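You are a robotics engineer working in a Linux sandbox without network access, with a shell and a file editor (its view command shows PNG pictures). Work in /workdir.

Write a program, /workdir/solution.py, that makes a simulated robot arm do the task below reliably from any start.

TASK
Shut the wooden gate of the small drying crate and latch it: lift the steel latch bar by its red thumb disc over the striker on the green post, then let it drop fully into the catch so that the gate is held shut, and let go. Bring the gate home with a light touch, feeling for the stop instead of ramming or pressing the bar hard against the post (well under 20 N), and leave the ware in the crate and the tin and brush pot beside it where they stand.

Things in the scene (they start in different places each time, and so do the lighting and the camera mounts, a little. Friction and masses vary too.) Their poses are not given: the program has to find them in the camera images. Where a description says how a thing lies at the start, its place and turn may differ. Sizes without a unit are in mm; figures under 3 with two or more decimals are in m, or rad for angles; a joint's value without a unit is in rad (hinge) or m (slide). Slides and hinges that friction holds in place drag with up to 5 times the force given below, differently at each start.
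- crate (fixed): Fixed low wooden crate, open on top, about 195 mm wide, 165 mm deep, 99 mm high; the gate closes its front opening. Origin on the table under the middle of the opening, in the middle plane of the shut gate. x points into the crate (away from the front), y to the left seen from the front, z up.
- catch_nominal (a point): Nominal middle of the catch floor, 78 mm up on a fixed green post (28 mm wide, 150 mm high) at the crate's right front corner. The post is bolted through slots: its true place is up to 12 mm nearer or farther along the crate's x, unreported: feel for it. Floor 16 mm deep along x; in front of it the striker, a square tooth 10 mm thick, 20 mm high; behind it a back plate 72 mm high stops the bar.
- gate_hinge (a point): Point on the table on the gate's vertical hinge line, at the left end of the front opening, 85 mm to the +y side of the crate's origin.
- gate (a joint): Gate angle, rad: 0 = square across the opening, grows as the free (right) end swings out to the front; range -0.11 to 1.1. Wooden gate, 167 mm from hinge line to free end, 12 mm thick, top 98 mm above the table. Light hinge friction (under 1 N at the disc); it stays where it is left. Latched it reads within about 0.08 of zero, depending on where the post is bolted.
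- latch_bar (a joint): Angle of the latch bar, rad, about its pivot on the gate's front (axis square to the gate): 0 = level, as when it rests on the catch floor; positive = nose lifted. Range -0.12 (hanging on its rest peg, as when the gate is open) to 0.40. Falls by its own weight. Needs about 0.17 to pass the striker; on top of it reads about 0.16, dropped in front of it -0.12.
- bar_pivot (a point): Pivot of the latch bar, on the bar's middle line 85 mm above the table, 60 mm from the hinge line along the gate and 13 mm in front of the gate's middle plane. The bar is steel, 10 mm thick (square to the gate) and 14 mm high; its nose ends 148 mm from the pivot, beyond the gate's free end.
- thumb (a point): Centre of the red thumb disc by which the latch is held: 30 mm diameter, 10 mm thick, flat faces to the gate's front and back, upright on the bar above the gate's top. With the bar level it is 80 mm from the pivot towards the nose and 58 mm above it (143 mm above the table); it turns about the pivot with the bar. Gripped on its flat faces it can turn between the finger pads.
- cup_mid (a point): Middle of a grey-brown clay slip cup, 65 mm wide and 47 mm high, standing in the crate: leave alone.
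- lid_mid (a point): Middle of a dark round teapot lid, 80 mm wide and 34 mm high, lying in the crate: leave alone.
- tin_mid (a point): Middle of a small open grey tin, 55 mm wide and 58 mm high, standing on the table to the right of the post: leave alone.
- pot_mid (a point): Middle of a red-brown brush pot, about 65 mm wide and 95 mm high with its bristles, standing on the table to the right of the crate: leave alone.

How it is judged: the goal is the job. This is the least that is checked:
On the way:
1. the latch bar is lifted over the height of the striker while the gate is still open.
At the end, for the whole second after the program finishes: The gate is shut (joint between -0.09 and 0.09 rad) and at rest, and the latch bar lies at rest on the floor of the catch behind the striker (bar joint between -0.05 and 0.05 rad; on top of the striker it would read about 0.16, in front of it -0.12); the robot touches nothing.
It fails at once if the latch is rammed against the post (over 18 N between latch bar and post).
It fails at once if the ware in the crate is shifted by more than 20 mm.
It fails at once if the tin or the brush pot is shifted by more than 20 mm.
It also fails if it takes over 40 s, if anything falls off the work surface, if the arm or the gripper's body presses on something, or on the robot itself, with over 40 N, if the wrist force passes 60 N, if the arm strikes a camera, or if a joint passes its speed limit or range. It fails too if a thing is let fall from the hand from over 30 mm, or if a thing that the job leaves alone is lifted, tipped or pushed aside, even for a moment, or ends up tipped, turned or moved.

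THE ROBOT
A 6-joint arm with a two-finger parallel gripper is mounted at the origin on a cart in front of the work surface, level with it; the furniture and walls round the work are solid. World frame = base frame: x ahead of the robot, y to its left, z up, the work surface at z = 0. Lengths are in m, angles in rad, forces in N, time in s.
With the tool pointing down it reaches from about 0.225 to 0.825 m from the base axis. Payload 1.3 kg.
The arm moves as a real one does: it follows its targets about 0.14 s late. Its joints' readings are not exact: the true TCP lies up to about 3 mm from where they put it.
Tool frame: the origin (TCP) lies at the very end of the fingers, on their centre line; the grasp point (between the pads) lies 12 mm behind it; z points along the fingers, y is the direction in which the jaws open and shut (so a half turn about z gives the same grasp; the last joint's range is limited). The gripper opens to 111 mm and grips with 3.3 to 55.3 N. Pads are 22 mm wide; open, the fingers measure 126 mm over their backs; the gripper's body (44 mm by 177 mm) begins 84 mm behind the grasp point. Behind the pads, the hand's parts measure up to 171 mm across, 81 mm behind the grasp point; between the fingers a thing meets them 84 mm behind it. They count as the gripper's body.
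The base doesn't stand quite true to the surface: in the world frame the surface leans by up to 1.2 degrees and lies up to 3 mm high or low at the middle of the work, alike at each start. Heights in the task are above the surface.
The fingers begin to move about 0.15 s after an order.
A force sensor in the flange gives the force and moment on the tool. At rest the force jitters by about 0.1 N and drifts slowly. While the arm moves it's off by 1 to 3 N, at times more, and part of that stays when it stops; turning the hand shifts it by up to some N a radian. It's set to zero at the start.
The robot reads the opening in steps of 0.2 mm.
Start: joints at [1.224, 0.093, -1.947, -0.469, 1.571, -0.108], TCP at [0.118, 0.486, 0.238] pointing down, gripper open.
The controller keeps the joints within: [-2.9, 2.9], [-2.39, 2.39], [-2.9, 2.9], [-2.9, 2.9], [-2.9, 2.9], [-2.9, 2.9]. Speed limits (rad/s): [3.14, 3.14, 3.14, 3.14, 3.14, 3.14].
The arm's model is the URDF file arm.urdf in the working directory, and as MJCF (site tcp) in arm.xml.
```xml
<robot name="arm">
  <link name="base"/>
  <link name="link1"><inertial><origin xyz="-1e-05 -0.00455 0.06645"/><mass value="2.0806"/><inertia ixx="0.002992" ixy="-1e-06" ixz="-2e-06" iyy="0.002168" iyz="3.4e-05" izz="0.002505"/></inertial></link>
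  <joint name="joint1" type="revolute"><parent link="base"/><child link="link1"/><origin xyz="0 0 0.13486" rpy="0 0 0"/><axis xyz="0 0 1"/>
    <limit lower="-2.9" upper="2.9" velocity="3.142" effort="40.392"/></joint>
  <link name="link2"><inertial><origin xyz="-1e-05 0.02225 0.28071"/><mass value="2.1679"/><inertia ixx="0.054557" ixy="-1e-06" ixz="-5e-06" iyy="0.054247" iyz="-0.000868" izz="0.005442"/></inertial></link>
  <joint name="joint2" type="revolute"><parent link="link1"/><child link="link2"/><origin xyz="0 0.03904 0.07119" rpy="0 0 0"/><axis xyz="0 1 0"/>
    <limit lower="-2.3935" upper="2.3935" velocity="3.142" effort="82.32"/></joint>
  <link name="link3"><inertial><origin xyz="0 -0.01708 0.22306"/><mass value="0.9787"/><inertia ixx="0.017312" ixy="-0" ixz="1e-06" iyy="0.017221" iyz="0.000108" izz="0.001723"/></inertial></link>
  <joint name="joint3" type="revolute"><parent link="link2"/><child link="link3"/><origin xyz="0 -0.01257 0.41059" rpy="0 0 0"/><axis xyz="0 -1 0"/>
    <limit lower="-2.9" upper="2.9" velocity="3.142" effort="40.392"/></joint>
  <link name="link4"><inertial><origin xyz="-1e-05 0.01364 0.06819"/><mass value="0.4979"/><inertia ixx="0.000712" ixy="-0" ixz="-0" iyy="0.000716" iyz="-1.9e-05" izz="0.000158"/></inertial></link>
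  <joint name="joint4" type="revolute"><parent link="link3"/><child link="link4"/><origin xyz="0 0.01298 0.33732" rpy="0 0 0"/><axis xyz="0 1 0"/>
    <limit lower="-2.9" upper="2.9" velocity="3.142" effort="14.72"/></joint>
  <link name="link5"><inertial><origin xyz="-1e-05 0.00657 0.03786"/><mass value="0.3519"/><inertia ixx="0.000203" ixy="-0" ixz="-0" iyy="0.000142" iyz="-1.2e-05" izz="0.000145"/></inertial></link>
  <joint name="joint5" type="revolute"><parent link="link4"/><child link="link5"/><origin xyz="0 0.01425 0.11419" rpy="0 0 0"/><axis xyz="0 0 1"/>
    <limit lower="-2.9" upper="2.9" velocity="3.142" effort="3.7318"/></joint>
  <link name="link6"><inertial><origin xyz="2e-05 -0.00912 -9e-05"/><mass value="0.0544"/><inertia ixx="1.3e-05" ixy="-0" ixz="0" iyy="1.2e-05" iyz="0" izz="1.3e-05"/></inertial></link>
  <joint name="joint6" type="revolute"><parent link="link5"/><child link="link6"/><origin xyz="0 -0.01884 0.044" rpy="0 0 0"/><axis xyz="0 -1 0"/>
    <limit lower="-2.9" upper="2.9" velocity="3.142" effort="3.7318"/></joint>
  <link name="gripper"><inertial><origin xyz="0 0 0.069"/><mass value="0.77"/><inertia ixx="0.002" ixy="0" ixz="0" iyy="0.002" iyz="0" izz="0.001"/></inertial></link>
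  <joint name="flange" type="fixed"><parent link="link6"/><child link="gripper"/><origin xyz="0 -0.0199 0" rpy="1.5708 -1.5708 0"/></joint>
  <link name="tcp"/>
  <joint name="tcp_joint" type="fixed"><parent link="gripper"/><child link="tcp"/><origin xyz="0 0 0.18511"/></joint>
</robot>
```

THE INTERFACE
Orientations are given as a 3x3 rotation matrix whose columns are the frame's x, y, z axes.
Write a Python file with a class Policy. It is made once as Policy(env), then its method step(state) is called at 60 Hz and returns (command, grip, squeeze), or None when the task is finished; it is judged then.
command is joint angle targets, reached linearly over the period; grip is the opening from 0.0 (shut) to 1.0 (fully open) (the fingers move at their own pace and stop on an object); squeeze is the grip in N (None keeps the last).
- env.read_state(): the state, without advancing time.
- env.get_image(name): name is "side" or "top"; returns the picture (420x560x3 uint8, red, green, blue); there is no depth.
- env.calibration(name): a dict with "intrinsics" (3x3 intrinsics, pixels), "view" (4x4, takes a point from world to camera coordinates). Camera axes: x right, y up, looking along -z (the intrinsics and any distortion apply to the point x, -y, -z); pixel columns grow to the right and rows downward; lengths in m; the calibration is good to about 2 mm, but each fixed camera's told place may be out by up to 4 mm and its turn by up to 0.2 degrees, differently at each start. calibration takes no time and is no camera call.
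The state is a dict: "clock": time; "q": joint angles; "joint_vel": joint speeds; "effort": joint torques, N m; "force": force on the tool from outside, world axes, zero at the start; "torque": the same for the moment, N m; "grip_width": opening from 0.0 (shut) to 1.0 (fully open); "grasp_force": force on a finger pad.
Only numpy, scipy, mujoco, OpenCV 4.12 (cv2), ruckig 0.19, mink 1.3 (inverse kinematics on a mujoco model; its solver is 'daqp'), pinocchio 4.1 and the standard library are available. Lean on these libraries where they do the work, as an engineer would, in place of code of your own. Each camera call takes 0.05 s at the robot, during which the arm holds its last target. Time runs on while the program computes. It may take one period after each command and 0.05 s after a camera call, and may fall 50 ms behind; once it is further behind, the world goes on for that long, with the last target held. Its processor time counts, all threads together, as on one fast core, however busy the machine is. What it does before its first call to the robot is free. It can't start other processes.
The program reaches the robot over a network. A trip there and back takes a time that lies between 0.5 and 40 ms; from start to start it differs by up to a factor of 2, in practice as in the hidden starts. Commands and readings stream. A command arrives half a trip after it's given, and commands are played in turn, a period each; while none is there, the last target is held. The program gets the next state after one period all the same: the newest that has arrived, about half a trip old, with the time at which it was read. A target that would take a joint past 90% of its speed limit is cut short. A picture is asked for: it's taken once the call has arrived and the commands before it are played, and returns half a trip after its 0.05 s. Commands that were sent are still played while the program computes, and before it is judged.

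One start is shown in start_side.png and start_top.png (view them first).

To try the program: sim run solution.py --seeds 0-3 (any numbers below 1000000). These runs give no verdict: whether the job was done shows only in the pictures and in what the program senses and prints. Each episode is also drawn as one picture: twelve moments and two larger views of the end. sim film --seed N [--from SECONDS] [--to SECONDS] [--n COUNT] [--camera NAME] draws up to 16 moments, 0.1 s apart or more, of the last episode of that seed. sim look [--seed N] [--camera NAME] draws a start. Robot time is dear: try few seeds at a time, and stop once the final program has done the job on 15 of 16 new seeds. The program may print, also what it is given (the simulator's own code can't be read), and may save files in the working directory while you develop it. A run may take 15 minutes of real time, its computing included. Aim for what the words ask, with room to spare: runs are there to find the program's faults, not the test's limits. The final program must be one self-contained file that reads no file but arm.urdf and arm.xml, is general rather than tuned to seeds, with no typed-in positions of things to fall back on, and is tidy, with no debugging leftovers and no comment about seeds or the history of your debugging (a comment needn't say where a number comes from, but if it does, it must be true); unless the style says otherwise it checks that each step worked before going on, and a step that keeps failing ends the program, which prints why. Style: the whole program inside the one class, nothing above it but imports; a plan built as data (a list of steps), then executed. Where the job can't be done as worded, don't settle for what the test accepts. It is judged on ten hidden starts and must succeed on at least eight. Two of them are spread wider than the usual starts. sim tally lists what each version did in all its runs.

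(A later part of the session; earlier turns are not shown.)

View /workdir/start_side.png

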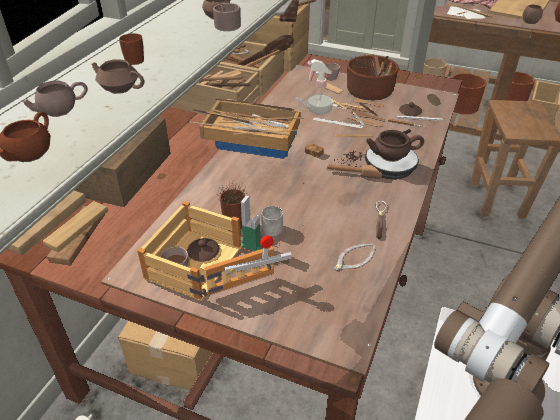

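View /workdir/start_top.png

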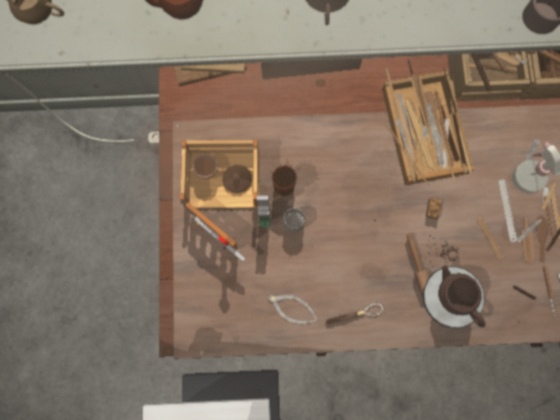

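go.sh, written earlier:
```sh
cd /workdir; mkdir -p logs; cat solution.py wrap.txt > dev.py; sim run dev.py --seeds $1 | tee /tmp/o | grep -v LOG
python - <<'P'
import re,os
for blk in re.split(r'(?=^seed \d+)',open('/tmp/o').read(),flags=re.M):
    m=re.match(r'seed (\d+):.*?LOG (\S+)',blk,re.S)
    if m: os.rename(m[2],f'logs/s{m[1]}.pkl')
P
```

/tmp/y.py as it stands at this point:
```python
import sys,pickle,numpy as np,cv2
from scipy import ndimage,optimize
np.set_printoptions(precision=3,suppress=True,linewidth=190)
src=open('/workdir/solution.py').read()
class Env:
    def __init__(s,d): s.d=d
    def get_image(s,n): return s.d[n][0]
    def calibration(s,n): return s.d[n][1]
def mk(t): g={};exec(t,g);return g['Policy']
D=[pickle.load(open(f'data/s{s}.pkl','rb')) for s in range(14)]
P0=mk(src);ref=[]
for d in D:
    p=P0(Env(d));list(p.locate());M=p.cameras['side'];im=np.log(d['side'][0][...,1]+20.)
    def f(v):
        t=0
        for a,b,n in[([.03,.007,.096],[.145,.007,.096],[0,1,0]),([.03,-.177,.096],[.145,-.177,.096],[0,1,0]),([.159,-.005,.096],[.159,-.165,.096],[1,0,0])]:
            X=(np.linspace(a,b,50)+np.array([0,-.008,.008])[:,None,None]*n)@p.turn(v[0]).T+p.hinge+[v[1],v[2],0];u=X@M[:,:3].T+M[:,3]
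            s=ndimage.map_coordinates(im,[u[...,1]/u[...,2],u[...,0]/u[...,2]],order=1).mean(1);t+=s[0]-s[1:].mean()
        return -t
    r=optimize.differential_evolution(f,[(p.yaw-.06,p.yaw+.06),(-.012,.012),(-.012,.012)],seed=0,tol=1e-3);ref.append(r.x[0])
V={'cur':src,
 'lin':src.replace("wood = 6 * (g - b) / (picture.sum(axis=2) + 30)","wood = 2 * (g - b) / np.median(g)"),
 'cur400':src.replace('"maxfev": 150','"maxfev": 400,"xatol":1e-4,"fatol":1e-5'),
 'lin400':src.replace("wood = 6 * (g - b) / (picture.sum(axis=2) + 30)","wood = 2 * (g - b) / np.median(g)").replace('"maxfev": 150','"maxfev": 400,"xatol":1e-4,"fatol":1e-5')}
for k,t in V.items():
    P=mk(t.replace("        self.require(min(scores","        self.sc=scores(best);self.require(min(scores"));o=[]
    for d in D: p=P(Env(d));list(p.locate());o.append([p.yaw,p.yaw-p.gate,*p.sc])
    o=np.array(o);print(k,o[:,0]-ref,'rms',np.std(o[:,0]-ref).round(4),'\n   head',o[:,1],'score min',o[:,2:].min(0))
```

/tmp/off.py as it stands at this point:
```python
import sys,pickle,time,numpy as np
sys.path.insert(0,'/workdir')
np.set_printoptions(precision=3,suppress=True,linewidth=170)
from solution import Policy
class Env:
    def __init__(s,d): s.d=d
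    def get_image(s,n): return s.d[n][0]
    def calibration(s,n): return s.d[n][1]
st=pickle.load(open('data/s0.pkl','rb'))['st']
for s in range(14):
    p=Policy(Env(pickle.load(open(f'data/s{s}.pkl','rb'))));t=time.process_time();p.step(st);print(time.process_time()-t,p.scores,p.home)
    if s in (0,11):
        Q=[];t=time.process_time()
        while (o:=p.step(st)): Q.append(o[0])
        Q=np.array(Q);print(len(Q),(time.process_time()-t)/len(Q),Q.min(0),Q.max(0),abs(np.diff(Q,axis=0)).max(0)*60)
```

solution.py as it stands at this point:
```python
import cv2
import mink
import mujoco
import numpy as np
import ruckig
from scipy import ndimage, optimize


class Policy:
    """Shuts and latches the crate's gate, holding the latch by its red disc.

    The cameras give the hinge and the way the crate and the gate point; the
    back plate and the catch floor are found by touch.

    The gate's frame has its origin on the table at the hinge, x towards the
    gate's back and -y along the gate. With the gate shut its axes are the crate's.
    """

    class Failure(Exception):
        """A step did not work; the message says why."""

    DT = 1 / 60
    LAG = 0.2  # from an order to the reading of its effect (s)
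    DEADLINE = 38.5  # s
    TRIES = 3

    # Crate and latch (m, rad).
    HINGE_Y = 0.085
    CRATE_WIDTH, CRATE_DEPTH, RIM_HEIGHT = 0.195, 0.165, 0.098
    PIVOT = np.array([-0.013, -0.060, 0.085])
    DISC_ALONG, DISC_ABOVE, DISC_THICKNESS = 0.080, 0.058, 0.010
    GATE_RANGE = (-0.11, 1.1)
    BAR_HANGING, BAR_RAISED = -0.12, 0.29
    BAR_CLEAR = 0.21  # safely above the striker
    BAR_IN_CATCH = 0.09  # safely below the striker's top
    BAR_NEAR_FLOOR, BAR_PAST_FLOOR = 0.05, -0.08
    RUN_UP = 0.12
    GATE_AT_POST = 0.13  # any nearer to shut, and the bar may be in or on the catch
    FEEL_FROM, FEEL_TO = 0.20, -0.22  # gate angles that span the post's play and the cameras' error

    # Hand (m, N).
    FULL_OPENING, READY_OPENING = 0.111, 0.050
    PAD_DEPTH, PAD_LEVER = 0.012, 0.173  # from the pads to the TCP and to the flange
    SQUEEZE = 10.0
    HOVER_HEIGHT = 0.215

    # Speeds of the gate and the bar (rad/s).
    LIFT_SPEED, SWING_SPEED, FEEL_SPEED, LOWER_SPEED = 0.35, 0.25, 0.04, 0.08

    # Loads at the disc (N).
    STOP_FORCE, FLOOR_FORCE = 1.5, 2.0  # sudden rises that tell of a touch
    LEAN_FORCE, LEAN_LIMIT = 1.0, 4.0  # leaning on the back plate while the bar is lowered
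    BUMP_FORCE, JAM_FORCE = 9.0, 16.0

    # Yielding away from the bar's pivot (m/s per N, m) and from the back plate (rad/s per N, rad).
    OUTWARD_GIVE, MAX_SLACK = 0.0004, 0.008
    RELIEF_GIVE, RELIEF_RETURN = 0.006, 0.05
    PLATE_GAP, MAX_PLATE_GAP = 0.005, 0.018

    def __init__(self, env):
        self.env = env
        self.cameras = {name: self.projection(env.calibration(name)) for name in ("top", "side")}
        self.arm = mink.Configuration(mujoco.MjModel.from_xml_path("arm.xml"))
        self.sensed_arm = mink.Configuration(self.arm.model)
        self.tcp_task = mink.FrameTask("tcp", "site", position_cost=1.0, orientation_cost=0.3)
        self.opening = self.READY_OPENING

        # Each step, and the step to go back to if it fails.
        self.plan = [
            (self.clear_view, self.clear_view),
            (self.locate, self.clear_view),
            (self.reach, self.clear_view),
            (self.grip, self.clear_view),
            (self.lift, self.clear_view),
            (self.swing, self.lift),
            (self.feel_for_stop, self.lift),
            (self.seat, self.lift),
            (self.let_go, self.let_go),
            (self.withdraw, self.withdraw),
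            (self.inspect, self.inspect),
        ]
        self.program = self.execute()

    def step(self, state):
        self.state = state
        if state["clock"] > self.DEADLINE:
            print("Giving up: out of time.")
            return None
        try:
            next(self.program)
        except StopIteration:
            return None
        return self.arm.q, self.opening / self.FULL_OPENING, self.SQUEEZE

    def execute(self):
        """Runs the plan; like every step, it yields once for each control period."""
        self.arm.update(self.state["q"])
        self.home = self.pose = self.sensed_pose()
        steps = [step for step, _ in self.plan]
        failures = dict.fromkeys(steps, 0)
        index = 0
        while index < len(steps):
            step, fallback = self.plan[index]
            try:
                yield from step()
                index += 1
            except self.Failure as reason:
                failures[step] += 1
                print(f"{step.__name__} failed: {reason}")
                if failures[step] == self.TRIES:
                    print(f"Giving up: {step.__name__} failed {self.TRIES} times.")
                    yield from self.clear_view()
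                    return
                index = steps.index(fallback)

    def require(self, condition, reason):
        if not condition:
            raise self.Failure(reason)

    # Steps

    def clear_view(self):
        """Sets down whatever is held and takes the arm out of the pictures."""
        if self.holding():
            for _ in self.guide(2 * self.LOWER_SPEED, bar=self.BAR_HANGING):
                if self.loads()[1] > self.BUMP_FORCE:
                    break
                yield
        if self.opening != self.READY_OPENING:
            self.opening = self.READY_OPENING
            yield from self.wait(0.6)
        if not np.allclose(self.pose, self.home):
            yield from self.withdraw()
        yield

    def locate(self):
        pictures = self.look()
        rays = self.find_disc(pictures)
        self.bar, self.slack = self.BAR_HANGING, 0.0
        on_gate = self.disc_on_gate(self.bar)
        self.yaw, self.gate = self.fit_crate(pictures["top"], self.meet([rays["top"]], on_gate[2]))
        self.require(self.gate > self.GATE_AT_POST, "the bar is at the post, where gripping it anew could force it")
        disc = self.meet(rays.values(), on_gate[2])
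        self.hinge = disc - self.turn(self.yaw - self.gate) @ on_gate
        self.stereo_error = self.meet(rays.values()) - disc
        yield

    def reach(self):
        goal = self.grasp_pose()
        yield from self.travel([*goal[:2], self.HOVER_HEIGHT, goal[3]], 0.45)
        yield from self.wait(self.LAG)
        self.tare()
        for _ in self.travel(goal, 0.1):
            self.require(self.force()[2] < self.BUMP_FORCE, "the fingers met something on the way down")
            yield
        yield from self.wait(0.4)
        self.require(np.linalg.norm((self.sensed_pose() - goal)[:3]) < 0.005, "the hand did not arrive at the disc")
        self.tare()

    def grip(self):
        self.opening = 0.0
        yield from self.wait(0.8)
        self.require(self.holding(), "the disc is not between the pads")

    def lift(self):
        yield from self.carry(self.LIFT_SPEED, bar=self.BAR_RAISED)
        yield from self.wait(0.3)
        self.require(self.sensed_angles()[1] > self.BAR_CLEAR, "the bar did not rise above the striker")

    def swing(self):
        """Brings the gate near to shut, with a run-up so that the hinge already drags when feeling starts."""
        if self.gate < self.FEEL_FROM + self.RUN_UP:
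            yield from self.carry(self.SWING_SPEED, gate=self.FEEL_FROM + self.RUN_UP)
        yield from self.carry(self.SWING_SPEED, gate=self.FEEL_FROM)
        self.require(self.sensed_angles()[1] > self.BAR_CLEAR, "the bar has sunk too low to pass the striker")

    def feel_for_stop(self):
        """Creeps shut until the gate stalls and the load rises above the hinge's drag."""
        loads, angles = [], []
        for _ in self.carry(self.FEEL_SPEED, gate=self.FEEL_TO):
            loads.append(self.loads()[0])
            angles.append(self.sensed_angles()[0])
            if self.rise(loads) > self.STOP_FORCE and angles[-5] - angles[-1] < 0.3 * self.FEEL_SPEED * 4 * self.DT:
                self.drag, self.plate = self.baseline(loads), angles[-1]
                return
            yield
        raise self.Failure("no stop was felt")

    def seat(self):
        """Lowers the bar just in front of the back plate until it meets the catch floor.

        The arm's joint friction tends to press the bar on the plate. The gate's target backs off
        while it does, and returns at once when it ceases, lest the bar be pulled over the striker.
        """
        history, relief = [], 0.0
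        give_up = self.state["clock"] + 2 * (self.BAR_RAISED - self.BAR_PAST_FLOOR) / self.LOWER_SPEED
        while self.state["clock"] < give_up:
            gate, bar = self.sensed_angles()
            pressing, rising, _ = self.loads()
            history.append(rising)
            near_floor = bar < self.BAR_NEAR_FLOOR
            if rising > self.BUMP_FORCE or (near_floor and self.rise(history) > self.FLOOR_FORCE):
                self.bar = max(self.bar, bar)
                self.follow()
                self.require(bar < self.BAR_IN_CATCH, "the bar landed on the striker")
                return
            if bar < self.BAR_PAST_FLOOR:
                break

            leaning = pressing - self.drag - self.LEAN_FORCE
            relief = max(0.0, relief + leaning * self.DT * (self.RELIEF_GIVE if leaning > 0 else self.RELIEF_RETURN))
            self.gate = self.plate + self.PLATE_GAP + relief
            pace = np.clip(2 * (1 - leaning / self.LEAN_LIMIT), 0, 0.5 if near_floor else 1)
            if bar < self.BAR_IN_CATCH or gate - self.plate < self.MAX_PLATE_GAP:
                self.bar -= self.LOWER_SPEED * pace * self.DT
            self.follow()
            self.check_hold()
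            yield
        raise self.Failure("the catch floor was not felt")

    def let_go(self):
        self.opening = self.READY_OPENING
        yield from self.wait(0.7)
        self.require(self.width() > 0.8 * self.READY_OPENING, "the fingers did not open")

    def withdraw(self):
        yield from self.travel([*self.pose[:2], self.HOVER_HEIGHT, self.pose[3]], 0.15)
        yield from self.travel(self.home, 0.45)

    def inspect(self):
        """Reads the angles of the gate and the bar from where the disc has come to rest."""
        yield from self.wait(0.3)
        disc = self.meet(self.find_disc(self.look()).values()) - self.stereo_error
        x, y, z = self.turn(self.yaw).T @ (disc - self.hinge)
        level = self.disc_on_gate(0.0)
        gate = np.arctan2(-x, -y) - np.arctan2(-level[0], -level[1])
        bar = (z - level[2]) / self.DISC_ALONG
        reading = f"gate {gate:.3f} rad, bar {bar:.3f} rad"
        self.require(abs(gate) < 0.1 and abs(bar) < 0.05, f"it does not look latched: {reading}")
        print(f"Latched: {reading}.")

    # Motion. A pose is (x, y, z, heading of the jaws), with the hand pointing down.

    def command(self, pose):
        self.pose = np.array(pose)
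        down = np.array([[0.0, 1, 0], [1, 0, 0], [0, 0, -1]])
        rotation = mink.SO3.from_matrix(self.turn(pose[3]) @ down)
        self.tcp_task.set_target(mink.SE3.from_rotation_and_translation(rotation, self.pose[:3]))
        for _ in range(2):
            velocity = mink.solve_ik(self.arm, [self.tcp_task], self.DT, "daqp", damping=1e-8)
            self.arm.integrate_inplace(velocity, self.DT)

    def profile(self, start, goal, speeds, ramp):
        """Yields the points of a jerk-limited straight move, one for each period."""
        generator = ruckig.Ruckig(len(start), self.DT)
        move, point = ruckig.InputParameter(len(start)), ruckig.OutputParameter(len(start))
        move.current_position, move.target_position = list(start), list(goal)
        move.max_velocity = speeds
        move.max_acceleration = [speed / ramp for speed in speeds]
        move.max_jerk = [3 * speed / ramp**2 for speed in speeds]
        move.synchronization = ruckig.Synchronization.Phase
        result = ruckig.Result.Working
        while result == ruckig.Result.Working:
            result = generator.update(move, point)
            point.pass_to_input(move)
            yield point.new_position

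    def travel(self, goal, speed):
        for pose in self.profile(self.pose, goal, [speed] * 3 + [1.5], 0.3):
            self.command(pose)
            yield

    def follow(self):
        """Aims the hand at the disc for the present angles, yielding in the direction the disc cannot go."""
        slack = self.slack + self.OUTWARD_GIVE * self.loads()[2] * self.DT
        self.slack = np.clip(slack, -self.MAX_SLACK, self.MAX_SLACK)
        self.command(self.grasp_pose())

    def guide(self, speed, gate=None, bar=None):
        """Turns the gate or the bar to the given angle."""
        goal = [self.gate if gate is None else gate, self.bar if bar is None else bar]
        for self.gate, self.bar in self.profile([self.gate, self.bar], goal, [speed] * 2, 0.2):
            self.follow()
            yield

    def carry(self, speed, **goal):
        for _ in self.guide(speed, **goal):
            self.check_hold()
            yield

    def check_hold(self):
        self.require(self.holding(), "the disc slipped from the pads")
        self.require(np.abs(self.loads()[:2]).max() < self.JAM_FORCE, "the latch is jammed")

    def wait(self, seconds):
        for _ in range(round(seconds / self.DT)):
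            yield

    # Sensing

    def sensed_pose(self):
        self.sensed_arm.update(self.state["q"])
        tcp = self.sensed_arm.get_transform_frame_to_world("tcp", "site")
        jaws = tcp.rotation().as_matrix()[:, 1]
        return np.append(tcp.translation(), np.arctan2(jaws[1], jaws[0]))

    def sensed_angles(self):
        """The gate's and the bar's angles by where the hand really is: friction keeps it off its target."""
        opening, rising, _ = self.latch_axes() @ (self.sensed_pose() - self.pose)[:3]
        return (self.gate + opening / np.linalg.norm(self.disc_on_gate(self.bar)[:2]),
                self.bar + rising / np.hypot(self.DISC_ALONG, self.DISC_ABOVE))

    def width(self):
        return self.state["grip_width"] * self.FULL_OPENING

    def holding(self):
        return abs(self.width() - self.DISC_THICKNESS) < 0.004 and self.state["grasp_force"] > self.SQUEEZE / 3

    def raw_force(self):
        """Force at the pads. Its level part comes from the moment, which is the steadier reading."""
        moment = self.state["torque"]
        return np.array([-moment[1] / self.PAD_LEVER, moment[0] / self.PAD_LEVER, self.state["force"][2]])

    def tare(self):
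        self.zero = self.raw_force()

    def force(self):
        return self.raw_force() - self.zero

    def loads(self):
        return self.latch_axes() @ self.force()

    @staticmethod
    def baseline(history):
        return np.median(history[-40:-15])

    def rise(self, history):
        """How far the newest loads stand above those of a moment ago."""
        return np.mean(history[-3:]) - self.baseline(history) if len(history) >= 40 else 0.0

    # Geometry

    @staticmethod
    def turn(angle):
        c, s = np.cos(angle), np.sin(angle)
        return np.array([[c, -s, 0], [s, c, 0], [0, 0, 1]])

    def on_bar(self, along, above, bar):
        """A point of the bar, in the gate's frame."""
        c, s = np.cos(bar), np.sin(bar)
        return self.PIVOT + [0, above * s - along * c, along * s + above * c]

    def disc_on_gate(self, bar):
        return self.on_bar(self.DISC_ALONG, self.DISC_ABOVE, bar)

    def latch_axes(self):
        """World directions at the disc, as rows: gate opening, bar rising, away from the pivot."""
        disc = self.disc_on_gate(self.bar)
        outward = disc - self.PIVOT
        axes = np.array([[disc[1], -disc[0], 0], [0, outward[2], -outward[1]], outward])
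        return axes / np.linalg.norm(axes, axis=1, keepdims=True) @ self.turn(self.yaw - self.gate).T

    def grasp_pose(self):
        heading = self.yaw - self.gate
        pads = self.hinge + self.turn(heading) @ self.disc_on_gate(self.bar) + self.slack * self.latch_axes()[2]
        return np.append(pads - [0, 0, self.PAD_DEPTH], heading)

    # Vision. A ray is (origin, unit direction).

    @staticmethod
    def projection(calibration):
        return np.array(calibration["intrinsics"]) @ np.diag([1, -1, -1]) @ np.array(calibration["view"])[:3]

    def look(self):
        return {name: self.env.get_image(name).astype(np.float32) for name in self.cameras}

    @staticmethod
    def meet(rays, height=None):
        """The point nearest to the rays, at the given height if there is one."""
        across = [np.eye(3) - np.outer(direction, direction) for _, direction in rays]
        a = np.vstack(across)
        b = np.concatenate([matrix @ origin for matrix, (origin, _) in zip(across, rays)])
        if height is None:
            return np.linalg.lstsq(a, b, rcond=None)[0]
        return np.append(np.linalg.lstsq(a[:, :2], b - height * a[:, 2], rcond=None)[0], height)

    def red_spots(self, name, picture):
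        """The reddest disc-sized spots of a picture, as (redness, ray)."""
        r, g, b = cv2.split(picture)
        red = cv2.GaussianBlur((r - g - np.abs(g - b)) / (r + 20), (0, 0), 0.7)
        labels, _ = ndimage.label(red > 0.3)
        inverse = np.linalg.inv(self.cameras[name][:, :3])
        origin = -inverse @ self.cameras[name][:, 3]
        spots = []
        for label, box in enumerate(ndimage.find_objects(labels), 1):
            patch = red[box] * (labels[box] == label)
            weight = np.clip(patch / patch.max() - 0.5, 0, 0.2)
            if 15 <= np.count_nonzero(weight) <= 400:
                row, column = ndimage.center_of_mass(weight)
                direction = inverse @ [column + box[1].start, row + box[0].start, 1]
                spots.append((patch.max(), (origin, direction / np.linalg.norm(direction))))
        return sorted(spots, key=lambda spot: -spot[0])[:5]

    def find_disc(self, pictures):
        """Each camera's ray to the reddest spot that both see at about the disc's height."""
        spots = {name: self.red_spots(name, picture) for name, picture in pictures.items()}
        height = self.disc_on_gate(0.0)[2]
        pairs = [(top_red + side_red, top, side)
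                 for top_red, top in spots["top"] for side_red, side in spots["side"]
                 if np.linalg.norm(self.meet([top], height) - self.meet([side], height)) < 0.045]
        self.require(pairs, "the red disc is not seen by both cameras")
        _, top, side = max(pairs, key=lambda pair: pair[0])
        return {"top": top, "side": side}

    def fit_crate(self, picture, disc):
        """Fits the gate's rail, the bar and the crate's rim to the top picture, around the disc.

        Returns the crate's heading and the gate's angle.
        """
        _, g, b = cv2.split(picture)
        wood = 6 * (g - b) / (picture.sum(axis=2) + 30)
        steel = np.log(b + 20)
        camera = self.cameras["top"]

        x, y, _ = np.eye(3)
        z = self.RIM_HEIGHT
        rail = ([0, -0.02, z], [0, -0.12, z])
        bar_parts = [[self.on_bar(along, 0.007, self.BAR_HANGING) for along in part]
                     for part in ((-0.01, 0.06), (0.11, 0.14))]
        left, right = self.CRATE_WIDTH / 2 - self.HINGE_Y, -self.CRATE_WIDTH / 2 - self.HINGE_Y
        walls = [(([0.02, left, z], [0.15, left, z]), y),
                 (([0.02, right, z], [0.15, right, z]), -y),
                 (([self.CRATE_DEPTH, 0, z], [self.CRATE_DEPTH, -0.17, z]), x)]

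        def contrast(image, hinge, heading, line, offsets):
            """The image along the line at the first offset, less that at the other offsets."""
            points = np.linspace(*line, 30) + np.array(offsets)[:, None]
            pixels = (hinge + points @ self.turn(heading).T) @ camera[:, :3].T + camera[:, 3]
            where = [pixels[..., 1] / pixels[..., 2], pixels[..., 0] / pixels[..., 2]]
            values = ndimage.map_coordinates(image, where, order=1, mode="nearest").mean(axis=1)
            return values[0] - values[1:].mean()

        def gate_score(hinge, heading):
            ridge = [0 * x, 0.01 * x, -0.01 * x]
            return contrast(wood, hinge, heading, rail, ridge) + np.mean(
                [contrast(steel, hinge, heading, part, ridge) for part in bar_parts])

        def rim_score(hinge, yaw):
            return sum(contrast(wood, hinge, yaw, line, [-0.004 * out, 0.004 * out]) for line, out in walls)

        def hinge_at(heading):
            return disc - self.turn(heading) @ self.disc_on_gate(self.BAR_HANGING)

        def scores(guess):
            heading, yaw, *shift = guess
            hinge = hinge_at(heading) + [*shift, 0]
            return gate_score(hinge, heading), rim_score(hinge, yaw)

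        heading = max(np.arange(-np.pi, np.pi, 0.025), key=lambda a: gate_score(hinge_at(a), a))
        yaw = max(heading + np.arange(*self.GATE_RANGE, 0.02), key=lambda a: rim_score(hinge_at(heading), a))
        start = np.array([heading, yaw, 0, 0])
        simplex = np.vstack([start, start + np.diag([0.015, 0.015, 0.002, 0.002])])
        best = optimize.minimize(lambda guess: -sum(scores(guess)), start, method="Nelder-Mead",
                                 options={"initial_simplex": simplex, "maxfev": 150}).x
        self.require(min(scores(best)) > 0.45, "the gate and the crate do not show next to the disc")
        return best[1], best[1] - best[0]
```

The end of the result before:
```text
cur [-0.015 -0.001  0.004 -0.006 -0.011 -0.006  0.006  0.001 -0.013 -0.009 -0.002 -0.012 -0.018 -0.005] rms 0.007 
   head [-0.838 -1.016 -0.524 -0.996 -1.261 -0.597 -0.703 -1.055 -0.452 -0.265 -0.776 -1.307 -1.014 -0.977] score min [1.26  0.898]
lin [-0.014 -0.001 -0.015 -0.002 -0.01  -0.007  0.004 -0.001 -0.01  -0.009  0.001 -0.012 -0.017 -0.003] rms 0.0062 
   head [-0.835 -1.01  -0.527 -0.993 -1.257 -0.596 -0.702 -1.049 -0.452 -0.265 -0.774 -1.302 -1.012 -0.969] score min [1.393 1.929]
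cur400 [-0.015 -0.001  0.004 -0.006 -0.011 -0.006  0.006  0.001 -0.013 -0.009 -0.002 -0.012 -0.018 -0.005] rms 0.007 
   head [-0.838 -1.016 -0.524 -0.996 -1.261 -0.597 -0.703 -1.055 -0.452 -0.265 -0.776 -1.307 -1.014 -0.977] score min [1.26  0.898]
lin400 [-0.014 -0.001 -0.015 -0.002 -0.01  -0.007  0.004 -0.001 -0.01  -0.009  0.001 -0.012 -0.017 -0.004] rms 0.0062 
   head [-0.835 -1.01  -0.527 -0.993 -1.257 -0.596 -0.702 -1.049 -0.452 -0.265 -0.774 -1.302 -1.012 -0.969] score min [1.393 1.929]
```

```bash
cd /workdir; python - <<'E'
s=open('solution.py').read()
def rep(a,b):
    global s
    assert s.count(a)==1,a
    s=s.replace(a,b)
rep("wood = 6 * (g - b) / (picture.sum(axis=2) + 30)","wood = 2 * (g - b) / np.median(g)")
rep("min(scores(best)) > 0.45","min(scores(best)) > 0.6")
rep("-0.12, 0.29","-0.12, 0.28")
rep("    RUN_UP = 0.12\n","")
rep("cameras' error\n","cameras' error\n    RUN_UP = 0.12\n")
rep('''            if self.rise(loads) > self.STOP_FORCE and angles[-5] - angles[-1] < 0.3 * self.FEEL_SPEED * 4 * self.DT:
''','''            stalled = len(angles) > 4 and (angles[-5] - angles[-1]) / (4 * self.DT) < 0.3 * self.FEEL_SPEED
            if stalled and self.rise(loads) > self.STOP_FORCE:
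''')
rep('''            relief = max(0.0, relief + leaning * self.DT * (self.RELIEF_GIVE if leaning > 0 else self.RELIEF_RETURN))
''','''            give = self.RELIEF_GIVE if leaning > 0 else self.RELIEF_RETURN
            relief = max(0.0, relief + give * leaning * self.DT)
''')
rep("abs(gate) < 0.1 and","abs(gate) < 0.09 and")
open('solution.py','w').write(s)
E
cat > /tmp/z.py <<'E'
import sys,pickle,numpy as np
sys.path.insert(0,'/workdir')
from solution import Policy
r=np.random.default_rng(0)
class Env:
    def __init__(s,d,g=1,o=0): s.d=d;s.g=g;s.o=o
    def get_image(s,n): return np.clip(s.d[n][0]*s.g+s.o+r.normal(0,2,(420,560,3)),0,255).astype('uint8')
    def calibration(s,n): return s.d[n][1]
for g,o in [(.45,0),(1.4,0),(np.array([1.12,1,.82]),0),(np.array([.85,1,1.15]),0),(.85,25)]:
    E=[];bad=0
    for s in range(14):
        d=pickle.load(open(f'data/s{s}.pkl','rb'));a=Policy(Env(d));list(a.locate());b=Policy(Env(d,g,o))
        try: list(b.locate());E.append([1e3*np.linalg.norm(a.hinge-b.hinge),abs(a.yaw-b.yaw),abs(a.gate-b.gate)])
        except Policy.Failure as e: bad+=1;print(s,e)
    print(g,o,bad,np.max(E,0).round(3))
E
python /tmp/z.py; python mock.py solution 64; sed -n 1,235p solution.py
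```

```text
0.45 0 0 [1.439 0.016 0.015]
1.4 0 0 [2.119 0.014 0.018]
[1.12 1.   0.82] 0 0 [1.203 0.014 0.012]
[0.85 1.   1.15] 0 0 [0.906 0.018 0.018]
0.85 25 0 [0.917 0.012 0.013]
{} ok 64.0 / 64 retry 0 t 22.1/25.6 post 6.4/9.1 gap 0.8/4.1 plate 6.0/8.8 bar 0.20..0.34
import cv2
import mink
import mujoco
import numpy as np
import ruckig
from scipy import ndimage, optimize


class Policy:
    """Shuts and latches the crate's gate, holding the latch by its red disc.

    The cameras give the hinge and the way the crate and the gate point; the
    back plate and the catch floor are found by touch.

    The gate's frame has its origin on the table at the hinge, x towards the
    gate's back and -y along the gate. With the gate shut its axes are the crate's.
    """

    class Failure(Exception):
        """A step did not work; the message says why."""

    DT = 1 / 60
    LAG = 0.2  # from an order to the reading of its effect (s)
    DEADLINE = 38.5  # s
    TRIES = 3

    # Crate and latch (m, rad).
    HINGE_Y = 0.085
    CRATE_WIDTH, CRATE_DEPTH, RIM_HEIGHT = 0.195, 0.165, 0.098
    PIVOT = np.array([-0.013, -0.060, 0.085])
    DISC_ALONG, DISC_ABOVE, DISC_THICKNESS = 0.080, 0.058, 0.010
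    GATE_RANGE = (-0.11, 1.1)
    BAR_HANGING, BAR_RAISED = -0.12, 0.28
    BAR_CLEAR = 0.21  # safely above the striker
    BAR_IN_CATCH = 0.09  # safely below the striker's top
    BAR_NEAR_FLOOR, BAR_PAST_FLOOR = 0.05, -0.08
    GATE_AT_POST = 0.13  # any nearer to shut, and the bar may be in or on the catch
    FEEL_FROM, FEEL_TO = 0.20, -0.22  # gate angles that span the post's play and the cameras' error
    RUN_UP = 0.12

    # Hand (m, N).
    FULL_OPENING, READY_OPENING = 0.111, 0.050
    PAD_DEPTH, PAD_LEVER = 0.012, 0.173  # from the pads to the TCP and to the flange
    SQUEEZE = 10.0
    HOVER_HEIGHT = 0.215

    # Speeds of the gate and the bar (rad/s).
    LIFT_SPEED, SWING_SPEED, FEEL_SPEED, LOWER_SPEED = 0.35, 0.25, 0.04, 0.08

    # Loads at the disc (N).
    STOP_FORCE, FLOOR_FORCE = 1.5, 2.0  # sudden rises that tell of a touch
    LEAN_FORCE, LEAN_LIMIT = 1.0, 4.0  # leaning on the back plate while the bar is lowered
    BUMP_FORCE, JAM_FORCE = 9.0, 16.0

    # Yielding away from the bar's pivot (m/s per N, m) and from the back plate (rad/s per N, rad).
    OUTWARD_GIVE, MAX_SLACK = 0.0004, 0.008
    RELIEF_GIVE, RELIEF_RETURN = 0.006, 0.05
    PLATE_GAP, MAX_PLATE_GAP = 0.005, 0.018

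    def __init__(self, env):
        self.env = env
        self.cameras = {name: self.projection(env.calibration(name)) for name in ("top", "side")}
        self.arm = mink.Configuration(mujoco.MjModel.from_xml_path("arm.xml"))
        self.sensed_arm = mink.Configuration(self.arm.model)
        self.tcp_task = mink.FrameTask("tcp", "site", position_cost=1.0, orientation_cost=0.3)
        self.opening = self.READY_OPENING

        # Each step, and the step to go back to if it fails.
        self.plan = [
            (self.clear_view, self.clear_view),
            (self.locate, self.clear_view),
            (self.reach, self.clear_view),
            (self.grip, self.clear_view),
            (self.lift, self.clear_view),
            (self.swing, self.lift),
            (self.feel_for_stop, self.lift),
            (self.seat, self.lift),
            (self.let_go, self.let_go),
            (self.withdraw, self.withdraw),
            (self.inspect, self.inspect),
        ]
        self.program = self.execute()

    def step(self, state):
        self.state = state
        if state["clock"] > self.DEADLINE:
            print("Giving up: out of time.")
            return None
        try:
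            next(self.program)
        except StopIteration:
            return None
        return self.arm.q, self.opening / self.FULL_OPENING, self.SQUEEZE

    def execute(self):
        """Runs the plan; like every step, it yields once for each control period."""
        self.arm.update(self.state["q"])
        self.home = self.pose = self.sensed_pose()
        steps = [step for step, _ in self.plan]
        failures = dict.fromkeys(steps, 0)
        index = 0
        while index < len(steps):
            step, fallback = self.plan[index]
            try:
                yield from step()
                index += 1
            except self.Failure as reason:
                failures[step] += 1
                print(f"{step.__name__} failed: {reason}")
                if failures[step] == self.TRIES:
                    print(f"Giving up: {step.__name__} failed {self.TRIES} times.")
                    yield from self.clear_view()
                    return
                index = steps.index(fallback)

    def require(self, condition, reason):
        if not condition:
            raise self.Failure(reason)

    # Steps

    def clear_view(self):
        """Sets down whatever is held and takes the arm out of the pictures."""
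        if self.holding():
            for _ in self.guide(2 * self.LOWER_SPEED, bar=self.BAR_HANGING):
                if self.loads()[1] > self.BUMP_FORCE:
                    break
                yield
        if self.opening != self.READY_OPENING:
            self.opening = self.READY_OPENING
            yield from self.wait(0.6)
        if not np.allclose(self.pose, self.home):
            yield from self.withdraw()
        yield

    def locate(self):
        pictures = self.look()
        rays = self.find_disc(pictures)
        self.bar, self.slack = self.BAR_HANGING, 0.0
        on_gate = self.disc_on_gate(self.bar)
        self.yaw, self.gate = self.fit_crate(pictures["top"], self.meet([rays["top"]], on_gate[2]))
        self.require(self.gate > self.GATE_AT_POST, "the bar is at the post, where gripping it anew could force it")
        disc = self.meet(rays.values(), on_gate[2])
        self.hinge = disc - self.turn(self.yaw - self.gate) @ on_gate
        self.stereo_error = self.meet(rays.values()) - disc
        yield

    def reach(self):
        goal = self.grasp_pose()
        yield from self.travel([*goal[:2], self.HOVER_HEIGHT, goal[3]], 0.45)
        yield from self.wait(self.LAG)
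        self.tare()
        for _ in self.travel(goal, 0.1):
            self.require(self.force()[2] < self.BUMP_FORCE, "the fingers met something on the way down")
            yield
        yield from self.wait(0.4)
        self.require(np.linalg.norm((self.sensed_pose() - goal)[:3]) < 0.005, "the hand did not arrive at the disc")
        self.tare()

    def grip(self):
        self.opening = 0.0
        yield from self.wait(0.8)
        self.require(self.holding(), "the disc is not between the pads")

    def lift(self):
        yield from self.carry(self.LIFT_SPEED, bar=self.BAR_RAISED)
        yield from self.wait(0.3)
        self.require(self.sensed_angles()[1] > self.BAR_CLEAR, "the bar did not rise above the striker")

    def swing(self):
        """Brings the gate near to shut, with a run-up so that the hinge already drags when feeling starts."""
        if self.gate < self.FEEL_FROM + self.RUN_UP:
            yield from self.carry(self.SWING_SPEED, gate=self.FEEL_FROM + self.RUN_UP)
        yield from self.carry(self.SWING_SPEED, gate=self.FEEL_FROM)
        self.require(self.sensed_angles()[1] > self.BAR_CLEAR, "the bar has sunk too low to pass the striker")

    def feel_for_stop(self):
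        """Creeps shut until the gate stalls and the load rises above the hinge's drag."""
        loads, angles = [], []
        for _ in self.carry(self.FEEL_SPEED, gate=self.FEEL_TO):
            loads.append(self.loads()[0])
            angles.append(self.sensed_angles()[0])
            stalled = len(angles) > 4 and (angles[-5] - angles[-1]) / (4 * self.DT) < 0.3 * self.FEEL_SPEED
            if stalled and self.rise(loads) > self.STOP_FORCE:
                self.drag, self.plate = self.baseline(loads), angles[-1]
                return
            yield
        raise self.Failure("no stop was felt")

    def seat(self):
        """Lowers the bar just in front of the back plate until it meets the catch floor.

        The arm's joint friction tends to press the bar on the plate. The gate's target backs off
        while it does, and returns at once when it ceases, lest the bar be pulled over the striker.
        """
        history, relief = [], 0.0
        give_up = self.state["clock"] + 2 * (self.BAR_RAISED - self.BAR_PAST_FLOOR) / self.LOWER_SPEED
        while self.state["clock"] < give_up:
            gate, bar = self.sensed_angles()
            pressing, rising, _ = self.loads()
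            history.append(rising)
            near_floor = bar < self.BAR_NEAR_FLOOR
            if rising > self.BUMP_FORCE or (near_floor and self.rise(history) > self.FLOOR_FORCE):
                self.bar = max(self.bar, bar)
                self.follow()
                self.require(bar < self.BAR_IN_CATCH, "the bar landed on the striker")
                return
            if bar < self.BAR_PAST_FLOOR:
                break

            leaning = pressing - self.drag - self.LEAN_FORCE
            give = self.RELIEF_GIVE if leaning > 0 else self.RELIEF_RETURN
            relief = max(0.0, relief + give * leaning * self.DT)
            self.gate = self.plate + self.PLATE_GAP + relief
            pace = np.clip(2 * (1 - leaning / self.LEAN_LIMIT), 0, 0.5 if near_floor else 1)
            if bar < self.BAR_IN_CATCH or gate - self.plate < self.MAX_PLATE_GAP:
                self.bar -= self.LOWER_SPEED * pace * self.DT
            self.follow()
            self.check_hold()
            yield
        raise self.Failure("the catch floor was not felt")

    def let_go(self):
        self.opening = self.READY_OPENING
        yield from self.wait(0.7)
        self.require(self.width() > 0.8 * self.READY_OPENING, "the fingers did not open")

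    def withdraw(self):
        yield from self.travel([*self.pose[:2], self.HOVER_HEIGHT, self.pose[3]], 0.15)
        yield from self.travel(self.home, 0.45)

    def inspect(self):
        """Reads the angles of the gate and the bar from where the disc has come to rest."""
        yield from self.wait(0.3)
        disc = self.meet(self.find_disc(self.look()).values()) - self.stereo_error
```

```bash
cd /workdir; sim run solution.py --seeds 100-105
```

```text
seed 100: ran (25.52 s)
  peaks (forces smoothed over 0.04 s; joint_speed as a share of its limit): {'wrist_N': 6.38, 'joint_speed': 0.5}
  printed:
    Latched: gate -0.078 rad, bar -0.008 rad.
seed 101: ran (24.74 s)
  peaks (forces smoothed over 0.04 s; joint_speed as a share of its limit): {'wrist_N': 6.94, 'joint_speed': 0.56}
  printed:
    Latched: gate 0.010 rad, bar -0.002 rad.
seed 102: ran (24.64 s)
  peaks (forces smoothed over 0.04 s; joint_speed as a share of its limit): {'wrist_N': 9.79, 'joint_speed': 0.49}
  printed:
    Latched: gate -0.023 rad, bar 0.003 rad.
seed 103: ran (26.86 s)
  peaks (forces smoothed over 0.04 s; joint_speed as a share of its limit): {'wrist_N': 6.53, 'joint_speed': 0.53}
  printed:
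    Latched: gate -0.057 rad, bar 0.012 rad.
seed 104: ran (24.54 s)
  peaks (forces smoothed over 0.04 s; joint_speed as a share of its limit): {'wrist_N': 5.59, 'joint_speed': 0.53}
  printed:
    Latched: gate -0.002 rad, bar -0.002 rad.
seed 105: ran (23.58 s)
  peaks (forces smoothed over 0.04 s; joint_speed as a share of its limit): {'wrist_N': 7.34, 'joint_speed': 0.48}
  printed:
    Latched: gate -0.003 rad, bar -0.005 rad.
seed 100 drawn, picture: /workdir/pics/film_38_100.png
seed 101 drawn, picture: /workdir/pics/film_38_101.png
seed 102 drawn, picture: /workdir/pics/film_38_102.png
seed 103 drawn, picture: /workdir/pics/film_38_103.png
seed 104 drawn, picture: /workdir/pics/film_38_104.png
seed 105 drawn, picture: /workdir/pics/film_38_105.png
6 run
```

```bash
cd /workdir; python -c "
import cv2,numpy as np
R=[]
for s in range(100,106):
    im=cv2.imread(f'pics/film_38_{s}.png');a=cv2.resize(im[0:225,0:300][70:170,70:200],(390,300),interpolation=cv2.INTER_CUBIC)
    R.append(np.hstack([cv2.resize(im[780:980,200:440],(360,300),interpolation=cv2.INTER_CUBIC),cv2.resize(im[820:1000,770:1010],(400,300),interpolation=cv2.INTER_CUBIC)]))
cv2.imwrite('/tmp/e.png',np.vstack([np.hstack(R[i:i+2]) for i in (0,2,4)]))"; sim film --seed 100 --from 14 --to 22 --n 6 --camera side
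```

View /tmp/e.png

```text
picture: /workdir/pics/part_0_100.png
```

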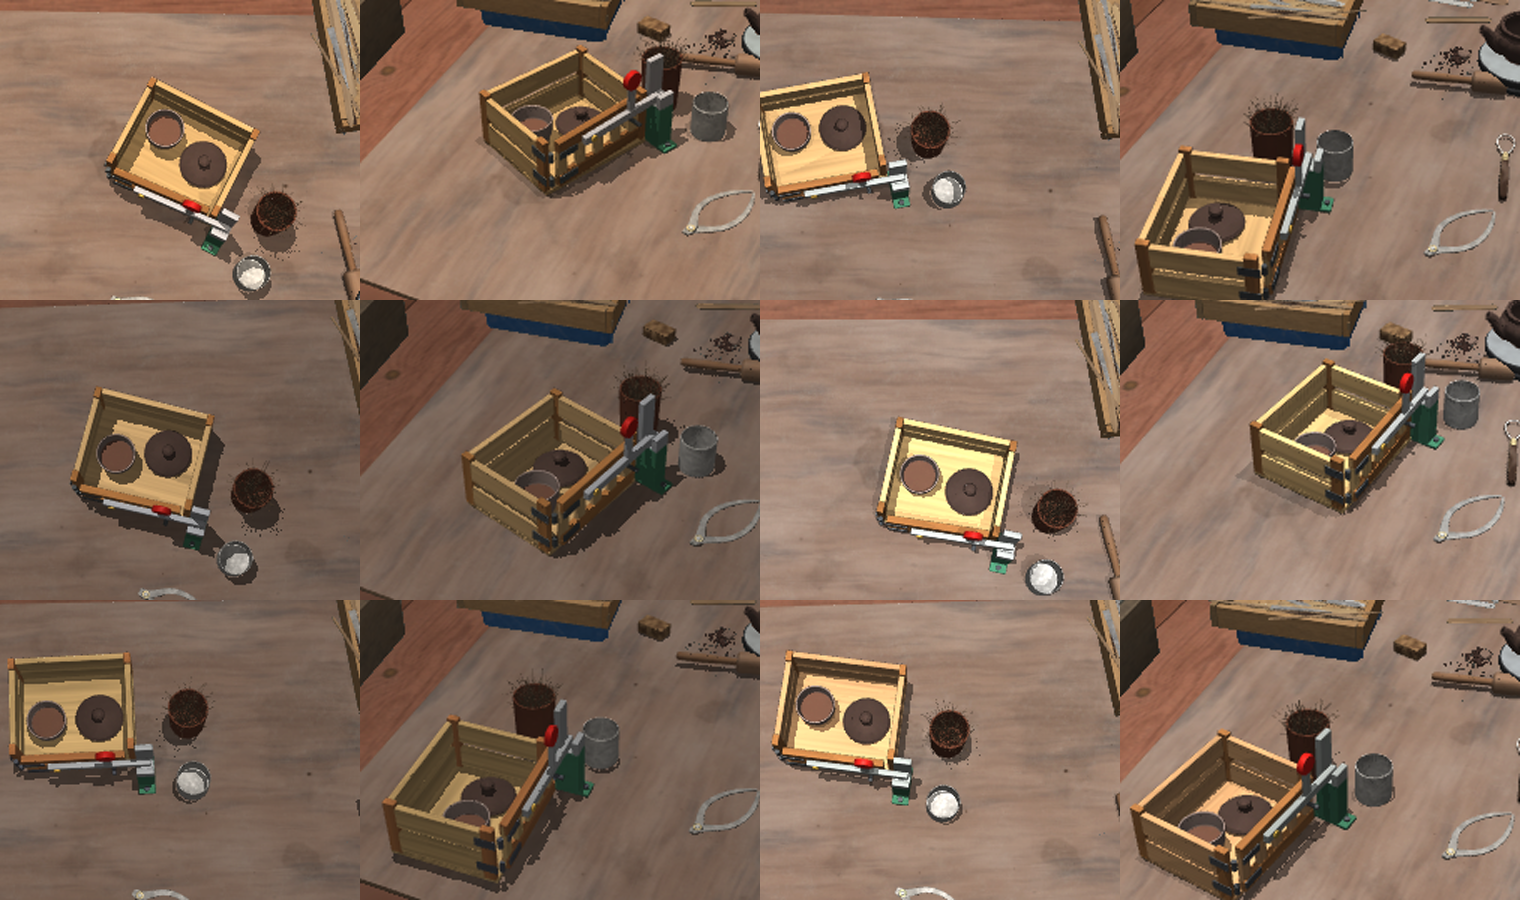

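```bash
cd /workdir; sim run solution.py --seeds 106-110 | grep -v drawn
```

```text
seed 106: ran (26.67 s)
  peaks (forces smoothed over 0.04 s; joint_speed as a share of its limit): {'wrist_N': 6.15, 'joint_speed': 0.54}
  printed:
    Latched: gate -0.070 rad, bar 0.003 rad.
seed 107: ran (23.15 s)
  peaks (forces smoothed over 0.04 s; joint_speed as a share of its limit): {'wrist_N': 7.79, 'joint_speed': 0.5}
  printed:
    Latched: gate -0.008 rad, bar 0.000 rad.
seed 108: ran (24.22 s)
  peaks (forces smoothed over 0.04 s; joint_speed as a share of its limit): {'wrist_N': 7.99, 'joint_speed': 0.49}
  printed:
    Latched: gate 0.016 rad, bar 0.008 rad.
seed 109: ran (23.77 s)
  peaks (forces smoothed over 0.04 s; joint_speed as a share of its limit): {'wrist_N': 6.12, 'joint_speed': 0.48}
  printed:
    Latched: gate -0.032 rad, bar 0.009 rad.
seed 110: ran (22.64 s)
  peaks (forces smoothed over 0.04 s; joint_speed as a share of its limit): {'wrist_N': 5.4, 'joint_speed': 0.48}
  printed:
    Latched: gate 0.010 rad, bar 0.014 rad.
5 run
```

```bash
cd /workdir; sim run solution.py --seeds 111-115 | grep -v drawn; python -c "
import cv2,numpy as np,glob
R=[]
for s in range(106,116):
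    im=cv2.imread(glob.glob(f'pics/film_*_{s}.png')[0])
    R.append(np.hstack([cv2.resize(im[770:990,170:440],(368,300),interpolation=cv2.INTER_CUBIC),cv2.resize(im[820:1020,750:1010],(390,300),interpolation=cv2.INTER_CUBIC)]))
cv2.imwrite('/tmp/e.png',np.vstack([np.hstack(R[i:i+2]) for i in range(0,10,2)]))"; sim tally
```

View /tmp/e.png

```text
seed 111: ran (24.78 s)
  peaks (forces smoothed over 0.04 s; joint_speed as a share of its limit): {'wrist_N': 7.05, 'joint_speed': 0.58}
  printed:
    Latched: gate -0.039 rad, bar -0.000 rad.
seed 112: ran (21.95 s)
  peaks (forces smoothed over 0.04 s; joint_speed as a share of its limit): {'wrist_N': 4.95, 'joint_speed': 0.49}
  printed:
    Latched: gate 0.043 rad, bar 0.007 rad.
seed 113: ran (24.15 s)
  peaks (forces smoothed over 0.04 s; joint_speed as a share of its limit): {'wrist_N': 8.22, 'joint_speed': 0.56}
  printed:
    Latched: gate -0.005 rad, bar -0.012 rad.
seed 114: ran (25.17 s)
  peaks (forces smoothed over 0.04 s; joint_speed as a share of its limit): {'wrist_N': 5.58, 'joint_speed': 0.48}
  printed:
    Latched: gate -0.033 rad, bar -0.002 rad.
seed 115: ran (22.48 s)
  peaks (forces smoothed over 0.04 s; joint_speed as a share of its limit): {'wrist_N': 6.38, 'joint_speed': 0.51}
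  printed:
    Latched: gate 0.048 rad, bar -0.003 rad.
5 run
version 1, cap.py: 2 runs, on seeds 0-1; peak wrist force 0 N, highest fall 0 mm, largest shift of a thing to be left alone 0 mm
version 2, cap.py: 12 runs, on seeds 2-13; peak wrist force 0 N, highest fall 0 mm, largest shift of a thing to be left alone 0 mm
version 3, dev.py: 2 runs, on seeds 0-1; peak wrist force 17 N, highest fall 0 mm, largest shift of a thing to be left alone 0 mm
version 4, dev.py: 4 runs, on seeds 0-3; peak wrist force 37 N, highest fall 0 mm, largest shift of a thing to be left alone 0 mm
version 5, dev.py: 4 runs, on seeds 0-3; peak wrist force 12 N, highest fall 0 mm, largest shift of a thing to be left alone 0 mm
version 6, dev.py: 4 runs, on seeds 0-3; peak wrist force 12 N, highest fall 0 mm, largest shift of a thing to be left alone 0 mm
version 7, dev.py: 4 runs, on seeds 0-3; peak wrist force 10 N, highest fall 0 mm, largest shift of a thing to be left alone 0 mm
version 8, solution.py as it stands: 16 runs, on seeds 100-115; peak wrist force 10 N, highest fall 0 mm, largest shift of a thing to be left alone 0 mm
```

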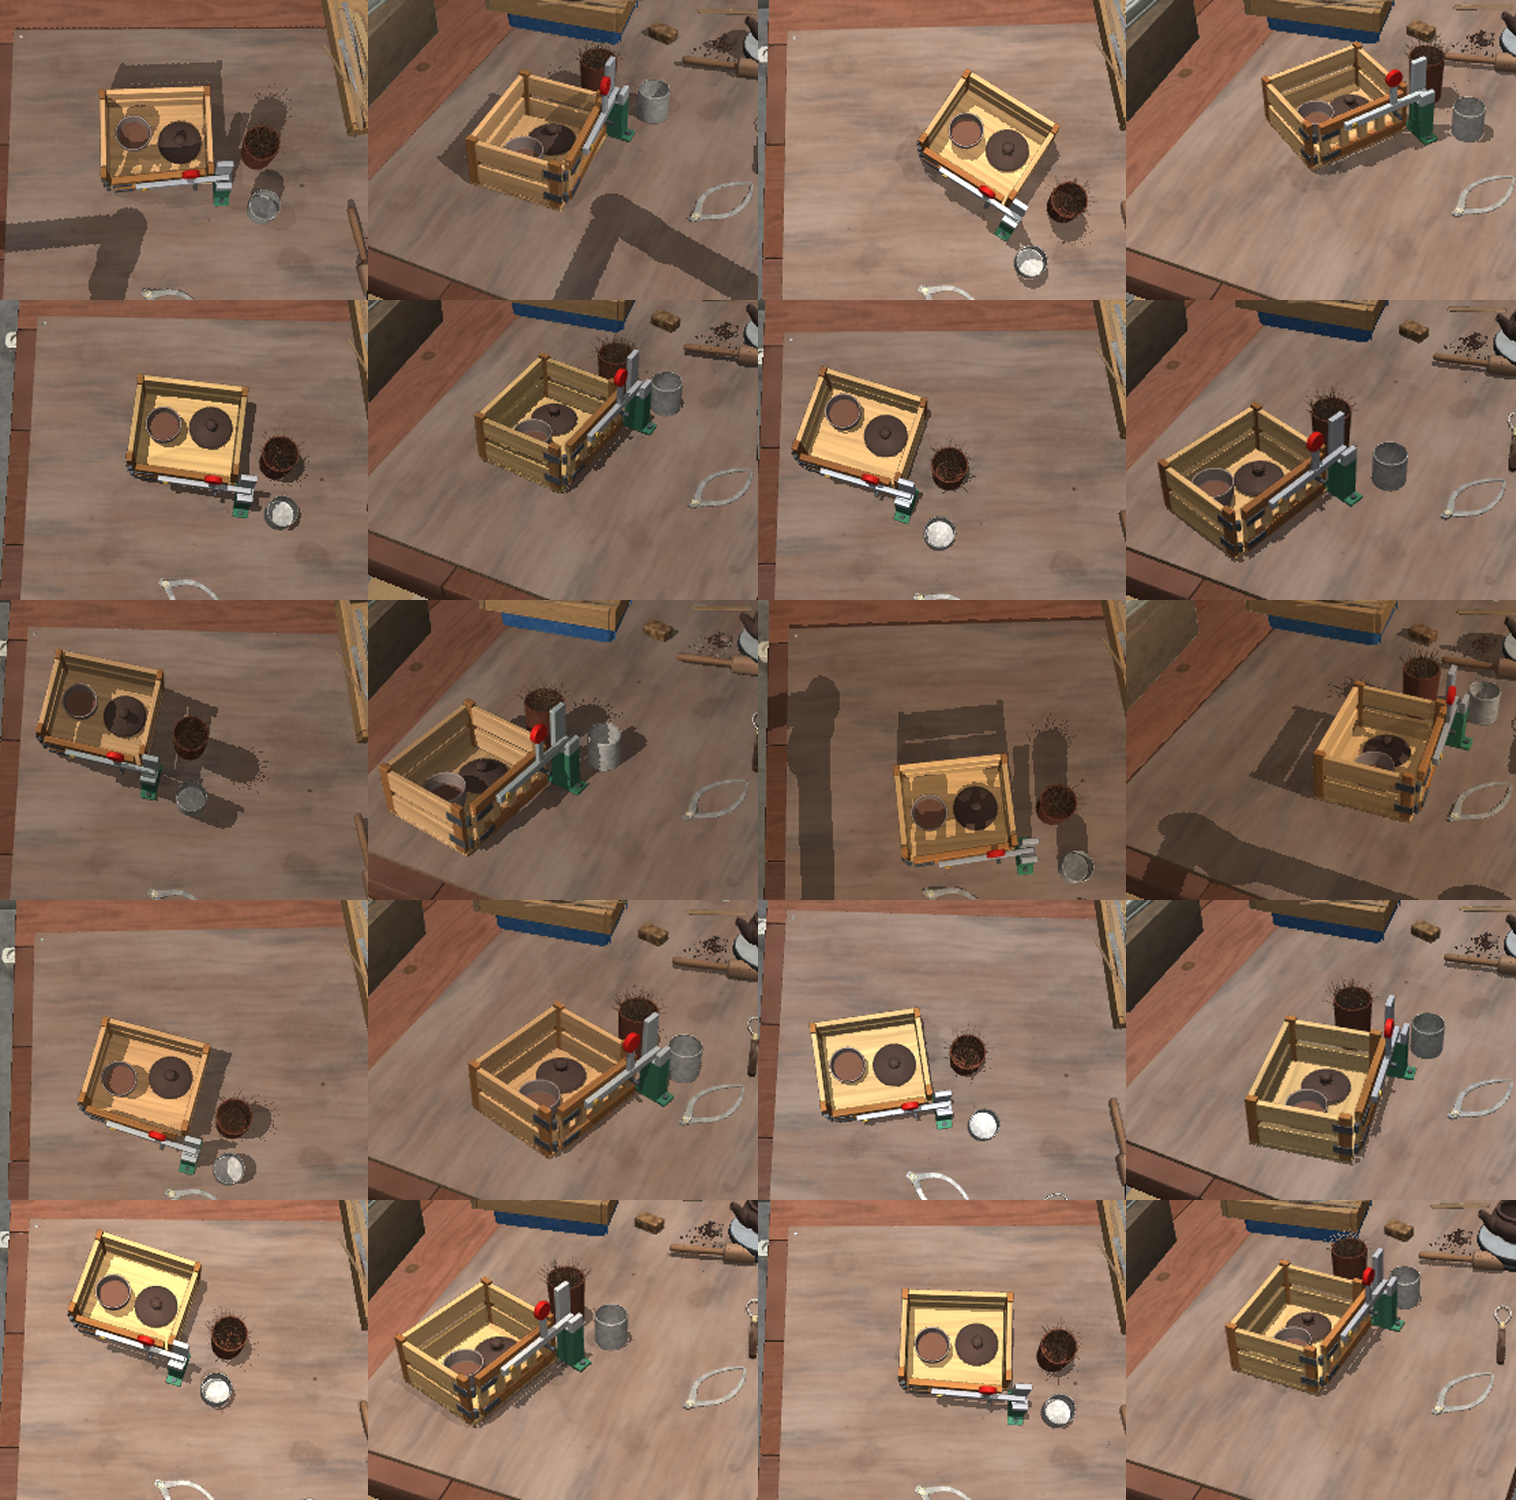

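```bash
cd /workdir; mkdir -p /tmp/scratch; mv cap.py dev.py exp.py go.sh wrap.txt idf*.py plot*.py mock.py data logs /tmp/scratch/; rm -rf __pycache__; ls; sim tally | tail -1
```

```text
arm.urdf
arm.xml
pics
solution.py
start_side.png
start_top.png
version 8, solution.py as it stands: 16 runs, on seeds 100-115; peak wrist force 10 N, highest fall 0 mm, largest shift of a thing to be left alone 0 mm
```

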